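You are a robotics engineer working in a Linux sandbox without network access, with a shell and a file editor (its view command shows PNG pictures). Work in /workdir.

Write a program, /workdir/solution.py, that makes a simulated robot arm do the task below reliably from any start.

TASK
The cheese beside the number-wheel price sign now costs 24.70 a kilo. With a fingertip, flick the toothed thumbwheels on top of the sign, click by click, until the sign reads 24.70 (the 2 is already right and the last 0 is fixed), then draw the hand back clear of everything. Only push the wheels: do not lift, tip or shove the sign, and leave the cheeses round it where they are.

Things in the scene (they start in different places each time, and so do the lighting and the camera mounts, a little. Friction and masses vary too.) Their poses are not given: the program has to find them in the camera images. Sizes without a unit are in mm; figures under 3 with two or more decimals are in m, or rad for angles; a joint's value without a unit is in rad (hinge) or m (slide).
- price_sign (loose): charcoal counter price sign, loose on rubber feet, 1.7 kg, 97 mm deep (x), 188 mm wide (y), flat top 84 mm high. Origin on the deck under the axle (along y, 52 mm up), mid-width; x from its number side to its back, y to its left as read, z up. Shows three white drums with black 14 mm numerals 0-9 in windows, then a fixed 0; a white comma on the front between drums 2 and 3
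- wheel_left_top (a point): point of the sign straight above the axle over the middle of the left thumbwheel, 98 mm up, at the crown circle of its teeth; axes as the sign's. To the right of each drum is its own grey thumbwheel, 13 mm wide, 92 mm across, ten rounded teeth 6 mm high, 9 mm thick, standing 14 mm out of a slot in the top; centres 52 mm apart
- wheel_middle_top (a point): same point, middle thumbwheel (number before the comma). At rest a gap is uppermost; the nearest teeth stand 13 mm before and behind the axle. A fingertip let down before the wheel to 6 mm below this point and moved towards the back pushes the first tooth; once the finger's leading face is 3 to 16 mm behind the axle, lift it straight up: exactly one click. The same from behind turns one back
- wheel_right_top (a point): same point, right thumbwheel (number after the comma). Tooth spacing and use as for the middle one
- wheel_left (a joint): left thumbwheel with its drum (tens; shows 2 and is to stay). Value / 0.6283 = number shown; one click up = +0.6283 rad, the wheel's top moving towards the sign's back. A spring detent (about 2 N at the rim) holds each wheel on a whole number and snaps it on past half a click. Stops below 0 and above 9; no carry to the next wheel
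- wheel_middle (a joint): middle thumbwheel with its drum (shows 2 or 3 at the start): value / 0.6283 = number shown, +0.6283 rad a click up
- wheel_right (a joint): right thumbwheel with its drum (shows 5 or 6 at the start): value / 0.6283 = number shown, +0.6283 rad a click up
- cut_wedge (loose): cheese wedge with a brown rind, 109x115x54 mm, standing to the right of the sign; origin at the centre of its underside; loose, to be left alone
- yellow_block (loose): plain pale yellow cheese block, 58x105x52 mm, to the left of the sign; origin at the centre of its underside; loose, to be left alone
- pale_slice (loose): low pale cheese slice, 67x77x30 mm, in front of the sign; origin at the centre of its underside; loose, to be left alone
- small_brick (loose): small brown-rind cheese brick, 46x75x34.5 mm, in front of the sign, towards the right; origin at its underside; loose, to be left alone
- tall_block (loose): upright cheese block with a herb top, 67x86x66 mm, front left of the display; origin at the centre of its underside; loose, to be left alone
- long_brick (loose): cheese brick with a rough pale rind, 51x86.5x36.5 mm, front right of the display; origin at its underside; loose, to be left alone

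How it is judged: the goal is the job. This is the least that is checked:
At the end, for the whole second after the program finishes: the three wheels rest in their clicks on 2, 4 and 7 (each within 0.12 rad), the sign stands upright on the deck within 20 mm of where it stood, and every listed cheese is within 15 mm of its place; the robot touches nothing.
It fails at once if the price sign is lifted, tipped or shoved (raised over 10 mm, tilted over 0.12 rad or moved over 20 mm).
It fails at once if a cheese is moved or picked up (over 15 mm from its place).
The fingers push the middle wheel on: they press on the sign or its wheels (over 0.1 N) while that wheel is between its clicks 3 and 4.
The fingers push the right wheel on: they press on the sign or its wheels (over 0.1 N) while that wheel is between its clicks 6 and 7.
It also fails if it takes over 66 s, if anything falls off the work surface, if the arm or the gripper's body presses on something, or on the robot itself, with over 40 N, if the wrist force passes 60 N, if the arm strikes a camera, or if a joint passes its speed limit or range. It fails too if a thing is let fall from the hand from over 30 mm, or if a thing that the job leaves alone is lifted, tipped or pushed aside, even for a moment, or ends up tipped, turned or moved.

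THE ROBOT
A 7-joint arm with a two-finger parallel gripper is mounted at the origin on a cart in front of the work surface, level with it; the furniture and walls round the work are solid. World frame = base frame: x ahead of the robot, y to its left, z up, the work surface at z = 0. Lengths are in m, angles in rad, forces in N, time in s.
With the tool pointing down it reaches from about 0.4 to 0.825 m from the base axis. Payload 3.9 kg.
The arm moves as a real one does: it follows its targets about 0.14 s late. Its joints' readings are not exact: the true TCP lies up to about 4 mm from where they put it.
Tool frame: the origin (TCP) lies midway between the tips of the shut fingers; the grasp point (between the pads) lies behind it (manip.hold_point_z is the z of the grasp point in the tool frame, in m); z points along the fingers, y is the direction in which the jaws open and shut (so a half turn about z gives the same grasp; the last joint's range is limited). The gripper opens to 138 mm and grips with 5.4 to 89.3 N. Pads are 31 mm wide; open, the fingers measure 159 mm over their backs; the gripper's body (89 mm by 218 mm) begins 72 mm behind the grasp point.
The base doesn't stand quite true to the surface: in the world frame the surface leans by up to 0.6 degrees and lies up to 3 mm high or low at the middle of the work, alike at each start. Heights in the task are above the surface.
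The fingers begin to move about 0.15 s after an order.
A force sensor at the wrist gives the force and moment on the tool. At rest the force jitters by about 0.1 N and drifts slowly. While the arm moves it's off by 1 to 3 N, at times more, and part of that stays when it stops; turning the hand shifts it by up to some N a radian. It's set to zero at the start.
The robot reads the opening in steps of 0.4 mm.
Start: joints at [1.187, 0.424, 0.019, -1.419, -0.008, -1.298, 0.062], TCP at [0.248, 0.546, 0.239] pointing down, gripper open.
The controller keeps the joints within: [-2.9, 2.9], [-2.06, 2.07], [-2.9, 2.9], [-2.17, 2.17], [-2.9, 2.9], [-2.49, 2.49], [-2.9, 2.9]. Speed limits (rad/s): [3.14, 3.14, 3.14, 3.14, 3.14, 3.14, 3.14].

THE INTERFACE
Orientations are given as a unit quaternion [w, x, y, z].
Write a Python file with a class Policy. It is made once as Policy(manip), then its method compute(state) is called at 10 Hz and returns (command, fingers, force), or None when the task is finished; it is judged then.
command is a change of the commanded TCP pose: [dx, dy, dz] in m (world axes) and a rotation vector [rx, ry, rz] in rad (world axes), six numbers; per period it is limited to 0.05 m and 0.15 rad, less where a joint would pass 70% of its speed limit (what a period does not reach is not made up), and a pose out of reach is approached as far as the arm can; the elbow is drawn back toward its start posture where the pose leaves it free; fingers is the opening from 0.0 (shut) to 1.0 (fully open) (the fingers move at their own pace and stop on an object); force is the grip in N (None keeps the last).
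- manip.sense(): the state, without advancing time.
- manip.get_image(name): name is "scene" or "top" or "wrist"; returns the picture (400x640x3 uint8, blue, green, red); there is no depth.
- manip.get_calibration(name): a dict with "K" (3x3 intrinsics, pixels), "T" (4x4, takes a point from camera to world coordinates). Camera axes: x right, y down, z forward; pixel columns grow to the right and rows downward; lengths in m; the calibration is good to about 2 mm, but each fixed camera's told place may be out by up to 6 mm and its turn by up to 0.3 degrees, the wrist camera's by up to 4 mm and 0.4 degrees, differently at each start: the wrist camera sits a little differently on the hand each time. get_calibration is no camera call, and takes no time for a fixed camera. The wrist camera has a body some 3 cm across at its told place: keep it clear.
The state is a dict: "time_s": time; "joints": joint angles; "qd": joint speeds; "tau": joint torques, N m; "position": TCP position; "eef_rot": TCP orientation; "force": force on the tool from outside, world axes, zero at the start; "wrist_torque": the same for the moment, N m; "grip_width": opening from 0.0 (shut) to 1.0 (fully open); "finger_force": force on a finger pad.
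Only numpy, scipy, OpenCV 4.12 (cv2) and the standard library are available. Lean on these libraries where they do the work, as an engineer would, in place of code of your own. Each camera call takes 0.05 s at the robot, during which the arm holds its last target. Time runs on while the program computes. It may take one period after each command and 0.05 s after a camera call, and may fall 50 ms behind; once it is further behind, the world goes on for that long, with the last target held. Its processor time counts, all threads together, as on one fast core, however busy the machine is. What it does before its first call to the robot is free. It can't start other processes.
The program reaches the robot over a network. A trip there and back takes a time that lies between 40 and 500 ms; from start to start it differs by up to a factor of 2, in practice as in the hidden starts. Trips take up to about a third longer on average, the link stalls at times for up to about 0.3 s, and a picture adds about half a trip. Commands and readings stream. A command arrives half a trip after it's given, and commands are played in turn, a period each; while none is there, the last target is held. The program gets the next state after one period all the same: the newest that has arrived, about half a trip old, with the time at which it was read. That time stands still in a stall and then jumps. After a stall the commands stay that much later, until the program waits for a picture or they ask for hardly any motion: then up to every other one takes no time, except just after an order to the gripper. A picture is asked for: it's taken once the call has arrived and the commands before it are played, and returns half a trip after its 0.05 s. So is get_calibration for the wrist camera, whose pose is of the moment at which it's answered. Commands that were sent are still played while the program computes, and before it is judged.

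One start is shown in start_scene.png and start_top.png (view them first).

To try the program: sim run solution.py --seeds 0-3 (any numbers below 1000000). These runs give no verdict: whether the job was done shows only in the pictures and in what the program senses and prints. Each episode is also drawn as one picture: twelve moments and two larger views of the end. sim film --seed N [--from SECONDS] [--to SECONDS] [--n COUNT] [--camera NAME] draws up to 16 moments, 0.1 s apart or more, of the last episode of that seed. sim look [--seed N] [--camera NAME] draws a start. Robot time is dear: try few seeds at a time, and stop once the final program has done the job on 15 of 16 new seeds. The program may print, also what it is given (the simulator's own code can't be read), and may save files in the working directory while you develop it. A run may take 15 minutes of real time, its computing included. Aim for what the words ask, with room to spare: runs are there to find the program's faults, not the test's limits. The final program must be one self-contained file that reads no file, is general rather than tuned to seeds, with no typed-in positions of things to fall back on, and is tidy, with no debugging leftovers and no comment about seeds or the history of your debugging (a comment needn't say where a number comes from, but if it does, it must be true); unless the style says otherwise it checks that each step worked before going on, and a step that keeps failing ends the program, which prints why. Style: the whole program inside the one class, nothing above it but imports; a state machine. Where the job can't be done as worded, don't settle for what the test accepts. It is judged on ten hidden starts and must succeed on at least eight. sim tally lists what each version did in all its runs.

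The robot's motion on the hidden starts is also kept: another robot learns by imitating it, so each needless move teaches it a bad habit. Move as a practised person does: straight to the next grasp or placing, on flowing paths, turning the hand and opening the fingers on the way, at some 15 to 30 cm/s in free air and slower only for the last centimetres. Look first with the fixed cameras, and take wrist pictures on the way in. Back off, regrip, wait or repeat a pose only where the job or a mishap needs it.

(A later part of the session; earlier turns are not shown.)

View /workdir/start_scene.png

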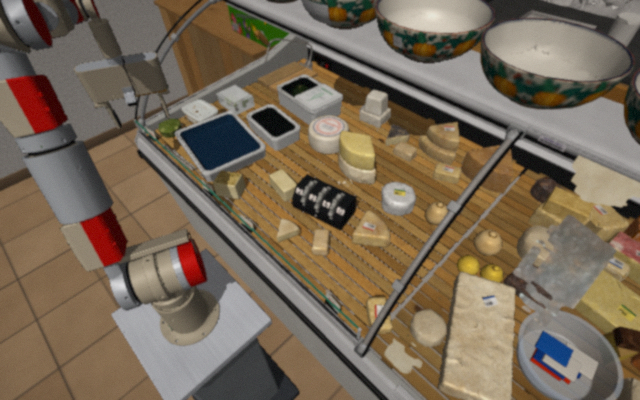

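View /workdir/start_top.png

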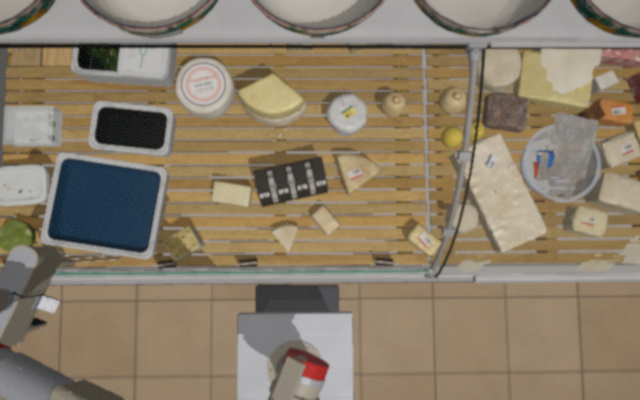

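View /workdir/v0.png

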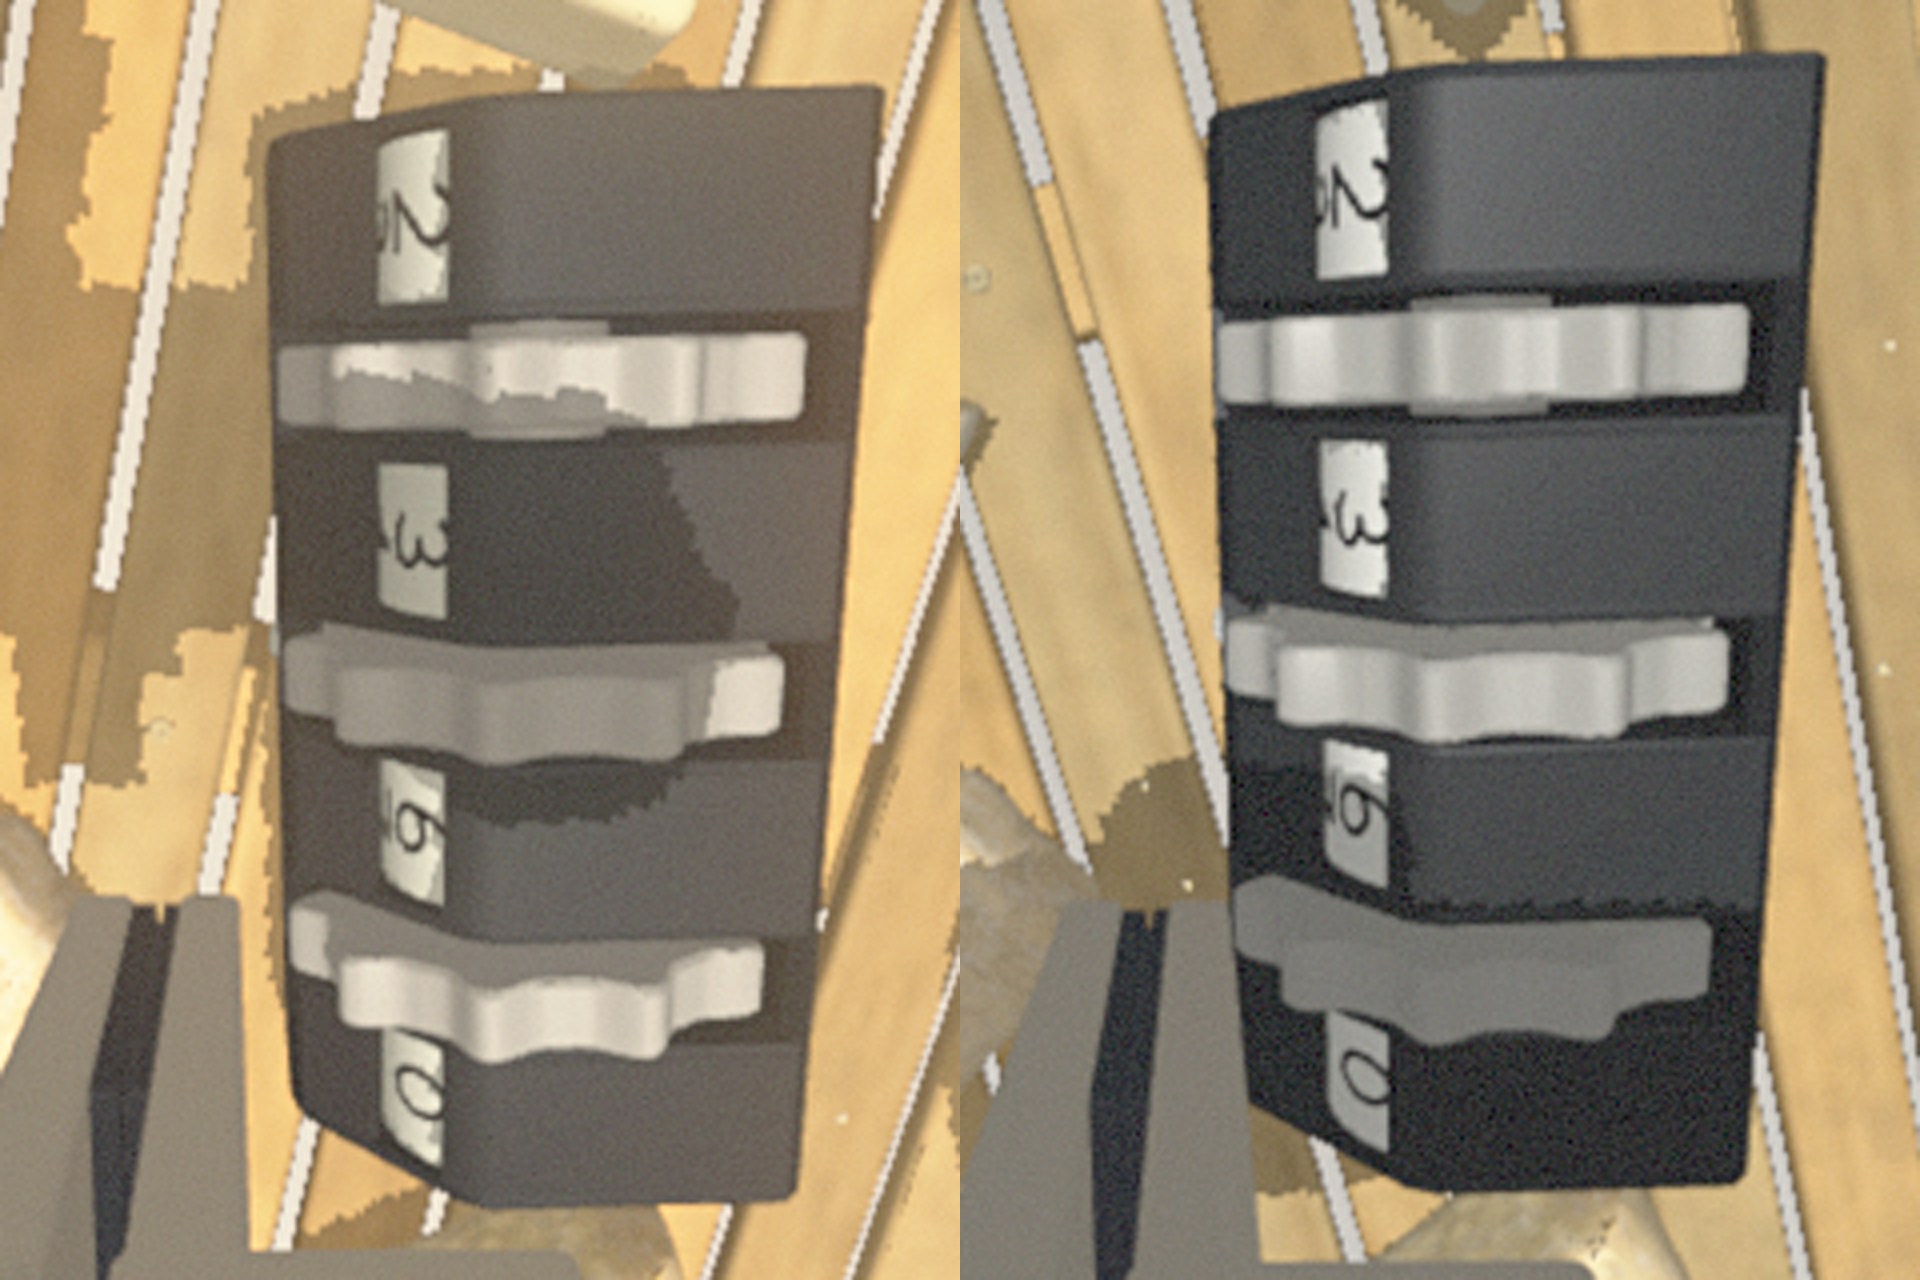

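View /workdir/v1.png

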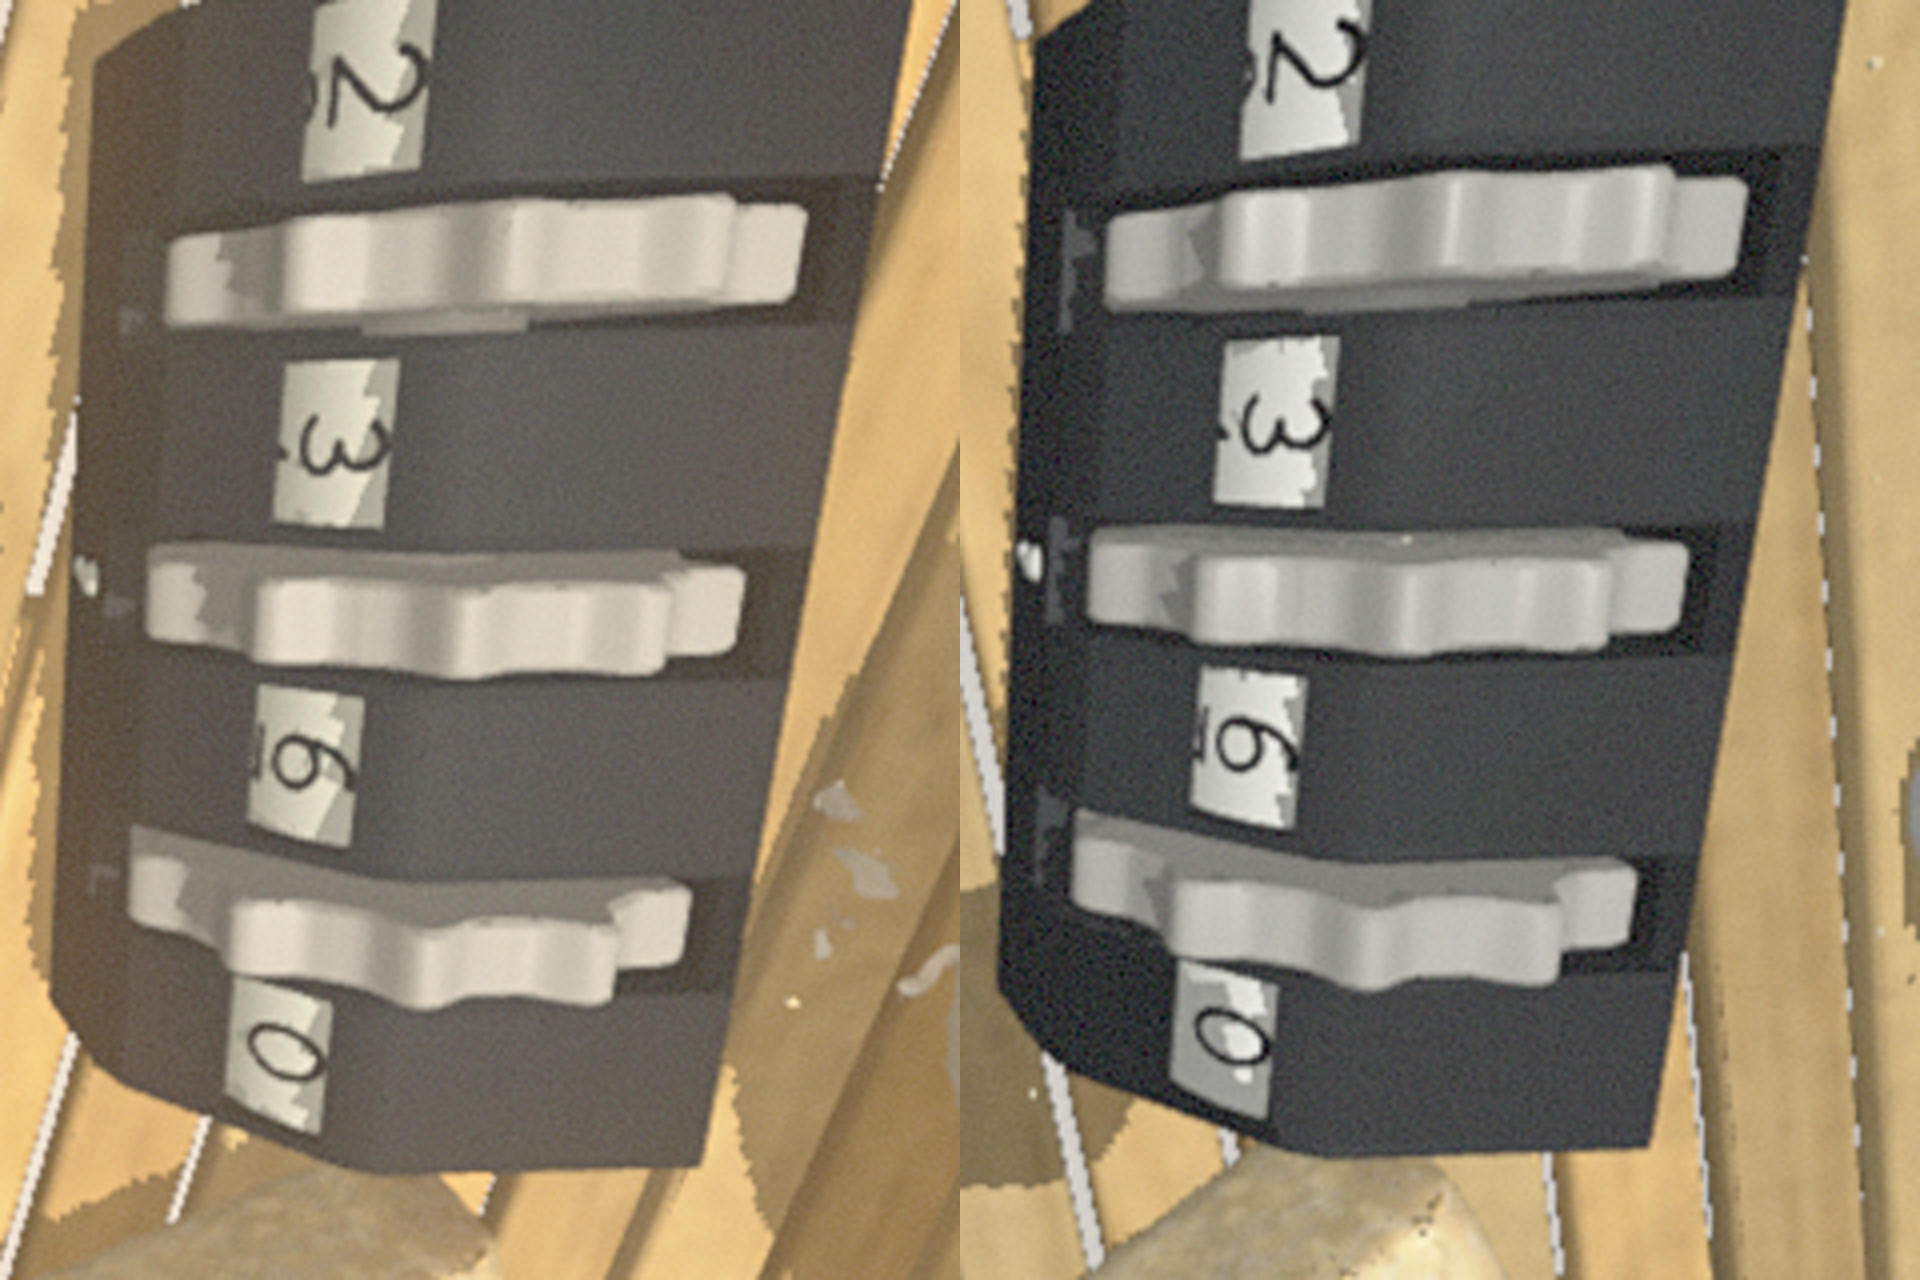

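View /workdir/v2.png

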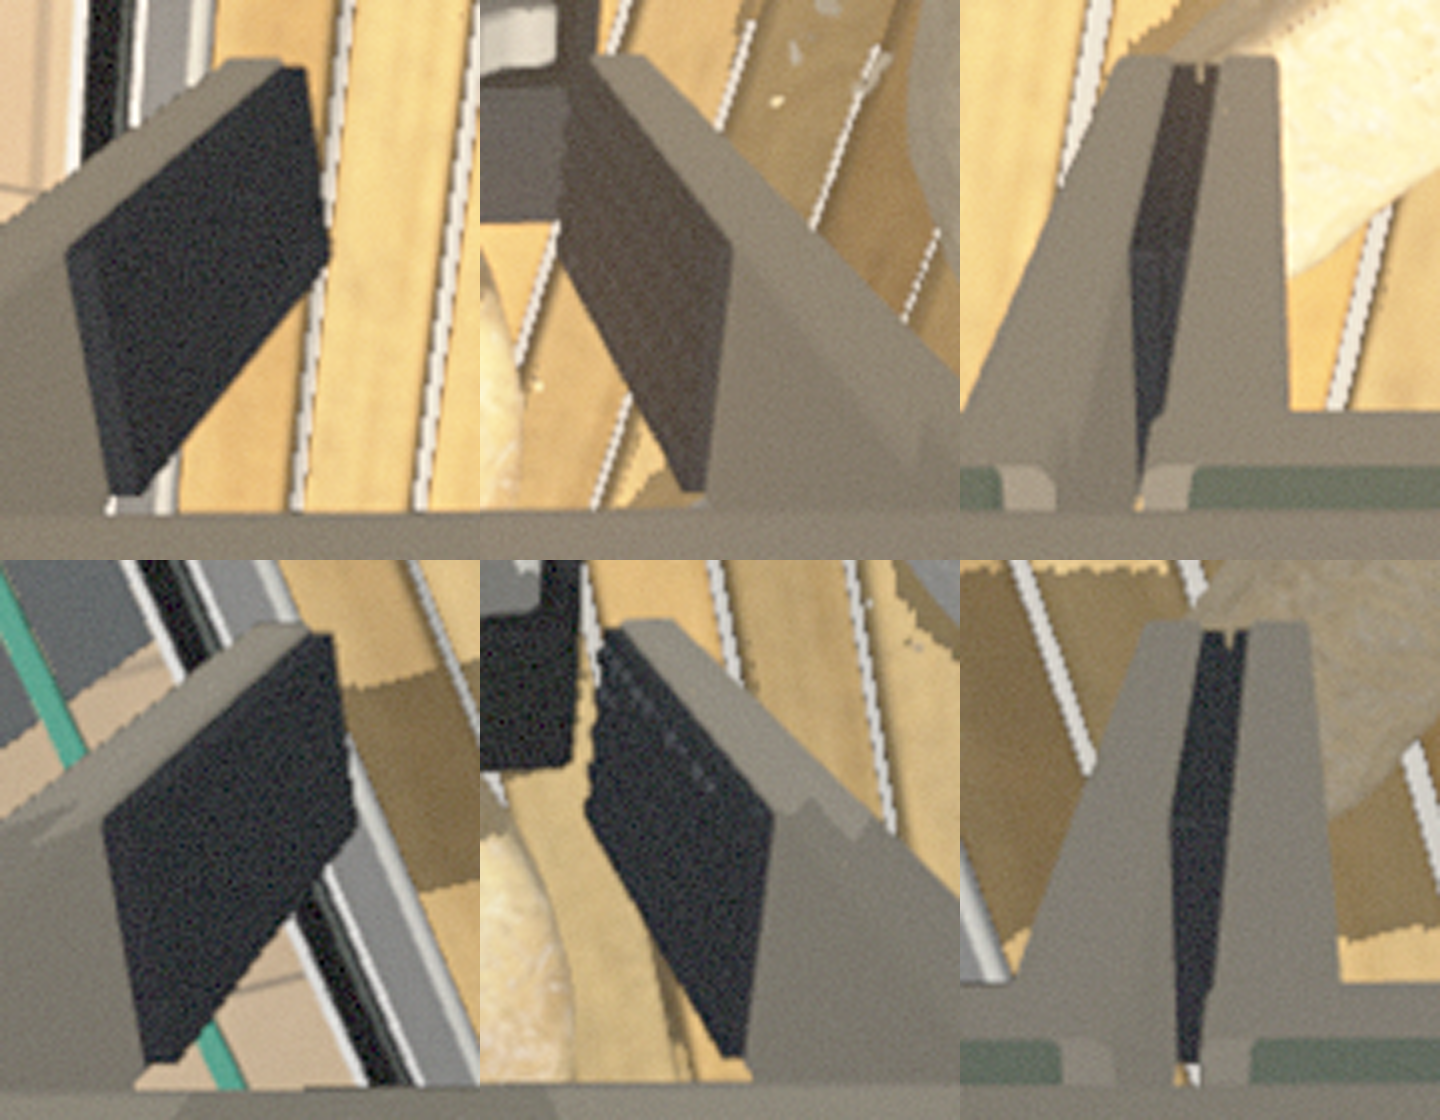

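```bash
cd /workdir; cat > geo.py <<'E'
import pickle,glob,cv2,numpy as np
from scipy.spatial.transform import Rotation as R
from scipy.optimize import least_squares
from scipy import ndimage as ndi
np.set_printoptions(suppress=True,linewidth=170,precision=2)
F=[pickle.load(open(f,'rb')) for f in sorted(glob.glob('d/h*.pkl'))]
S=[pickle.load(open(f,'rb')) for f in sorted(glob.glob('d/p*.pkl'))]
K=S[0]['wrist'][1]['K']
def pose(v):
    T=np.eye(4);T[:3,:3]=R.from_rotvec(v[3:6]).as_matrix();T[:3,3]=v[:3];return T
def tcp(st):
    T=np.eye(4);T[:3,:3]=R.from_quat(st['eef_rot'],scalar_first=True).as_matrix();T[:3,3]=st['position'];return T
HE=np.linalg.inv(tcp(S[0]['st']))@S[0]['wrist'][1]['T']
def proj(T,P):
    q=(P@T[:3,:3].T+T[:3,3])@K.T;return q[...,:2]/q[...,2:]
def line(a,b,out,n):
    a,b=np.array(a,float),np.array(b,float);p=np.linspace(a,b,n)
    return np.stack([p,p+(b-a)/np.linalg.norm(b-a),p+out],1)/1000
def normals(T,E):
    q=proj(T,E);t=q[:,1]-q[:,0];n=np.c_[t[:,1],-t[:,0]];n/=np.linalg.norm(n,axis=1)[:,None]
    n*=np.sign(((q[:,2]-q[:,0])*n).sum(1))[:,None];return q[:,0],n
def prep(im): return cv2.GaussianBlur(np.sqrt(im[...,2].astype(np.float32)),(0,0),.7)
def search(g,q,n,r):
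    s=np.arange(-r-.5,r+.51,.25);xy=q[:,None]+s[None,:,None]*n[:,None]
    pr=ndi.map_coordinates(g,[xy[...,1],xy[...,0]],order=1,mode='nearest')
    d=pr[:,4:]-pr[:,:-4];s=s[2:-2];i=d.argmax(1);m=d.max(1)
    w=np.clip(d-.6*m[:,None],0,None)*(abs(s[None]-s[i][:,None])<1.6)+1e-9
    o=(w*s).sum(1)/w.sum(1)
    return q+o[:,None]*n,(m>.4)&(i>0)&(i<len(s)-1)
def shift(g,q,n,r):
    gx,gy=cv2.Sobel(g,-1,1,0)/8,cv2.Sobel(g,-1,0,1)/8
    sc=np.zeros((2*r+1,2*r+1))
    for a,b in zip(q,n):
        sc+=np.clip(b[0]*cv2.getRectSubPix(gx,sc.shape,tuple(a))+b[1]*cv2.getRectSubPix(gy,sc.shape,tuple(a)),0,.7)
    j,i=np.unravel_index(cv2.GaussianBlur(sc,(0,0),1).argmax(),sc.shape);return np.array([i-r,j-r])
def draw(im,q,p=None,ok=None,k=3):
    o=cv2.resize((255*(im/255.)**.7).astype(np.uint8),None,fx=k,fy=k,interpolation=cv2.INTER_CUBIC)
    for a in q: cv2.circle(o,tuple(((a+.5)*k-.5).round().astype(int)),2,(0,0,255),-1)
    if p is not None:
        for a in p[ok]: cv2.circle(o,tuple(((a+.5)*k-.5).round().astype(int)),1,(0,255,0),-1)
    return o
E
cat > fing.py <<'E'
from geo import *
print(HE.round(5))
ims=[s['wrist'][0] for s in S]+[f[1][1][0] for f in F]
def model(g):
    t,z0,z1,xn=g;E=[]
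    for s in (1,-1):
        E+=[line((xn,s*(69+t),z0+3),(xn,s*(69+t),z1-3),(0,s,0),14),line((xn-3,s*(69+t),z0),(xn-28,s*(69+t),z0),(0,s,0),14),
            line((xn-3,s*69,z1),(xn-28,s*69,z1),(0,-s,0),10),line((xn-31,s*69,z0+3),(xn-31,s*69,z1-3),(0,-s,0),10)]
    return np.vstack(E)
g=np.array([3,-40,-1,15.5]);V=np.zeros((len(ims),6));G=[prep(i) for i in ims]
Ti=lambda v:np.linalg.inv(HE@pose(v))
for it,r in enumerate((10,8,5,3,2,2)):
    ob=[]
    for gi,v in zip(G,V):
        q,n=normals(Ti(v),model(g));p,ok=search(gi,q,n,r);ob.append((p,n,ok))
    def res(x):
        E=model(x[:4])[:,0];W=x[4:].reshape(-1,6)
        return np.concatenate([((proj(Ti(v),E)-p)*n).sum(1)[ok] for v,(p,n,ok) in zip(W,ob)]+[(W/[.003,.003,.003,.003,.003,.003]).ravel()*.5])
    s=least_squares(res,np.r_[g,V.ravel()],loss='cauchy',f_scale=max(.3,r/5),x_scale='jac');g=s.x[:4];V=s.x[4:].reshape(-1,6)
    print(g,np.median(abs(s.fun)))
print(V*1000)
cv2.imwrite('v0.png',np.vstack([draw(im,proj(Ti(v),model(g)[:,0]),o[0],o[2])[660:1080,200:1600] for im,v,o in zip(ims,V,ob)][1:]))
E
python3 fing.py
```

View /workdir/v0.png

```text
[[ 0.   -0.96 -0.28  0.08]
 [ 1.    0.    0.    0.01]
 [-0.   -0.28  0.96 -0.18]
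 [ 0.    0.    0.    1.  ]]
[ -0.23 -53.92  -2.43  16.73] 0.37932503981086985
[ -0.42 -56.47  -2.61  16.46] 0.1567272915321088
[ -0.41 -56.57  -2.78  16.29] 0.12036722645379225
[ -0.39 -56.62  -2.93  16.15] 0.10868811393687992
[ -0.39 -56.67  -2.99  16.15] 0.10898765044493477
[ -0.39 -56.67  -3.    16.15] 0.1068423007197101
[[-0.5   0.44  0.01 -0.3   6.7   1.78]
 [-3.82 -0.19  0.47 -0.33  5.34  3.89]
 [-2.82 -0.51 -1.26 -0.92  0.39 -4.52]
 [-0.26  0.37  0.08 -0.75  5.28  1.89]
 [-3.78 -0.11  0.45  0.09  5.07  3.76]]
```

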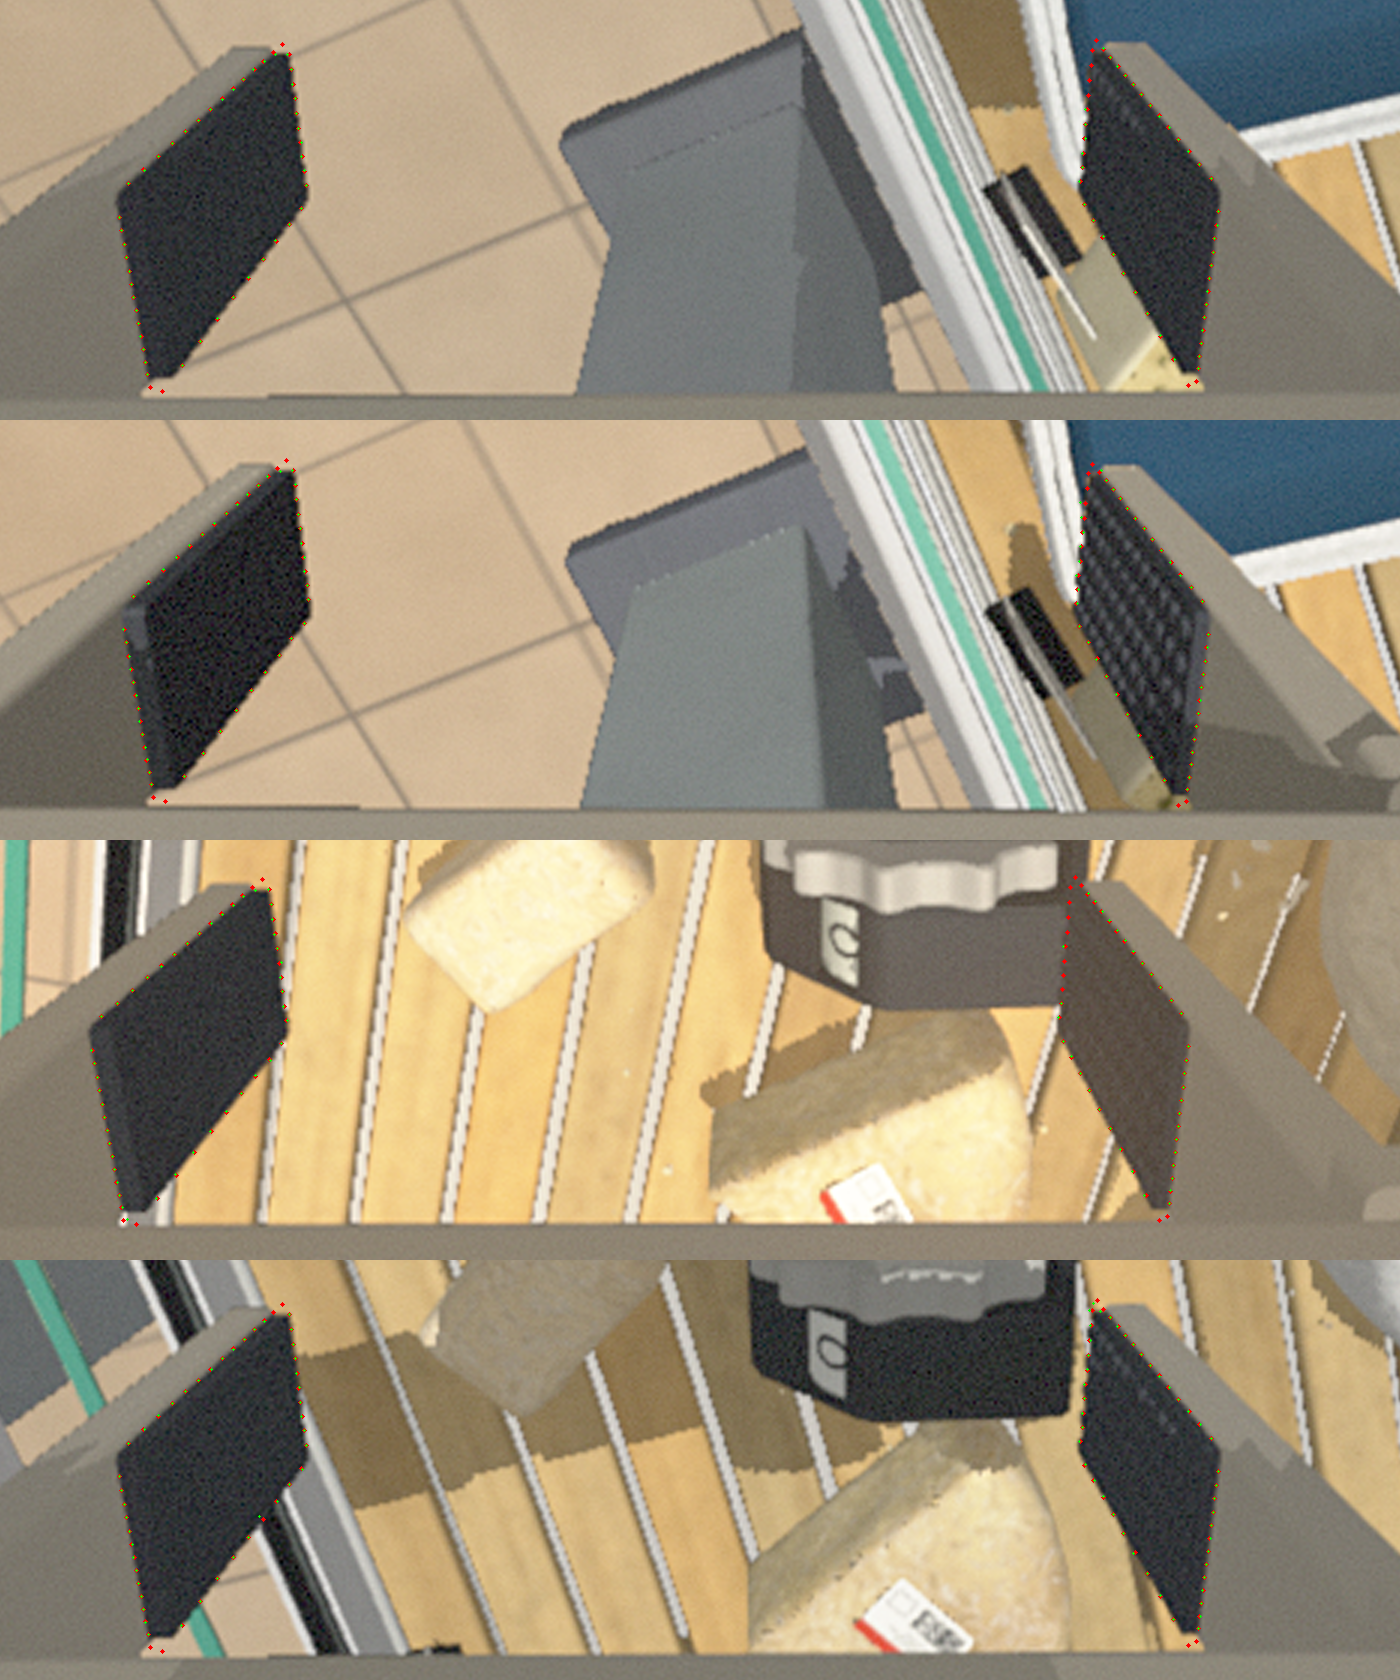

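```bash
cd /workdir; cat > fing.py <<'E'
from geo import *
np.set_printoptions(precision=3)
print(HE*1000)
ims=[s['wrist'][0] for s in S]+[f[1][1][0] for f in F]
def model(g,h=69):
    t,z0,z1,xn,xf=g;E=[]
    for s in (1,-1):
        E+=[line((xn,s*(h+t),z0+3),(xn,s*(h+t),z1-3),(0,s,0),14),line((xn-3,s*(h+t),z0),(xf+3,s*(h+t),z0),(0,s,0),14)]
        if h>1:E+=[line((xn-3,s*h,z1),(xf+3,s*h,z1),(0,-s,0),10),line((xf,s*h,z0+3),(xf,s*h,z1-3),(0,-s,0),10),
            line((xn,s*(h+1),z1),(xn,s*(h+2),z1),(0,0,1),3),line((xf,s*(h+1),z0),(xf,s*(h+2),z0),(-1,0,0),3)]
        else: E=E[:-1]
    return np.vstack(E)
g=np.array([3,-50,2,14.,-14.]);V=np.zeros((3,6));V[1:,0]=-.003
D=[(im,k,69) for im,k in zip(ims,(0,1,2,0,1))]+[(f[1][6][0],k,0.2) for k,f in enumerate(F)]
G=[prep(d[0]) for d in D]
Ti=lambda v:np.linalg.inv(HE@pose(v))
for it,r in enumerate((8,6,5,3,2,2)):
    ob=[]
    for gi,d in zip(G,D):
        q,n=normals(Ti(V[d[1]]),model(g,d[2]));p,ok=search(gi,q,n,r);ob.append((p,n,ok))
    def res(x):
        W=x[5:].reshape(-1,6)
        return np.concatenate([((proj(Ti(W[d[1]]),model(x[:5],d[2])[:,0])-p)*n).sum(1)[ok] for d,(p,n,ok) in zip(D,ob)]+[(W/.003).ravel()*.3])
    s=least_squares(res,np.r_[g,V.ravel()],loss='cauchy',f_scale=max(.3,r/5),x_scale='jac');g=s.x[:5];V=s.x[5:].reshape(-1,6)
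    print(g,np.median(abs(s.fun)))
print(V*1000)
cv2.imwrite('v0.png',np.vstack([draw(d[0],proj(Ti(V[d[1]]),model(g,d[2])[:,0]),o[0],o[2])[660:1080,200:1600] for d,o in zip(D,ob)][3:]))
E
python3 fing.py
cat > sg.py <<'E'
from geo import *
import sys
# overlay a nominal sign
def wheel_pts():
    E=[]
    for y in (52,0,-52):
        for a in np.radians([-90,-54,-18,18,54]):
            for s in (6.5,-6.5):
                for b in np.radians(np.arange(-90,91,30)):
                    E.append((41.5*np.sin(a)+4.5*np.sin(a+b),y+s,52+41.5*np.cos(a)+4.5*np.cos(a+b)))
        for a in np.radians(np.arange(-90,55,4)):
            for s in (6.5,-6.5):E.append((40*np.sin(a),y+s,52+40*np.cos(a)))
    return np.array(E)/1000
out=[]
for f in F[:1]:
    _,x,y,a=f[2];Ts=pose(np.array([x,y,0,0,0,a]))
    for i in (2,6):
        im,c,st=f[1][i];T=np.linalg.inv(tcp(st)@HE)@Ts
        P=np.vstack([wheel_pts(),line((48.5,94,84),(48.5,-94,84),0,40)[:,0],line((48.5,94,84),(-20,94,84),0,20)[:,0],line((48.5,-94,84),(-20,-94,84),0,20)[:,0]])
        out.append(draw(im,proj(T,P))[:1000,(850 if i==2 else 1170):][:,:750])
cv2.imwrite('v1.png',np.hstack(out))
E
python3 sg.py
```

View /workdir/v0.png

View /workdir/v1.png

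```text
[[   0.444 -961.049 -276.379   84.125]
 [1000.       0.296    0.576   13.839]
 [  -0.472 -276.379  961.049 -179.396]
 [   0.       0.       0.    1000.   ]]
[  2.699 -50.971  -2.614  13.257 -14.594] 0.232382547767842
[  2.704 -50.973  -2.611  13.24  -14.698] 0.22141079801867902
[  2.703 -50.994  -2.608  13.218 -14.715] 0.21616239275312435
[  2.712 -51.002  -2.582  13.161 -14.785] 0.1985939210136861
[  2.738 -50.922  -2.487  13.165 -14.817] 0.16530361879376543
[  2.738 -50.92   -2.483  13.166 -14.815] 0.16500281874229153
[[ 1.866  0.475  0.396  0.536 -2.727  4.114]
 [-2.496  0.09   0.585  2.418  0.425  4.359]
 [-0.801 -0.569 -1.029 -0.088 -7.551 -2.632]]
```

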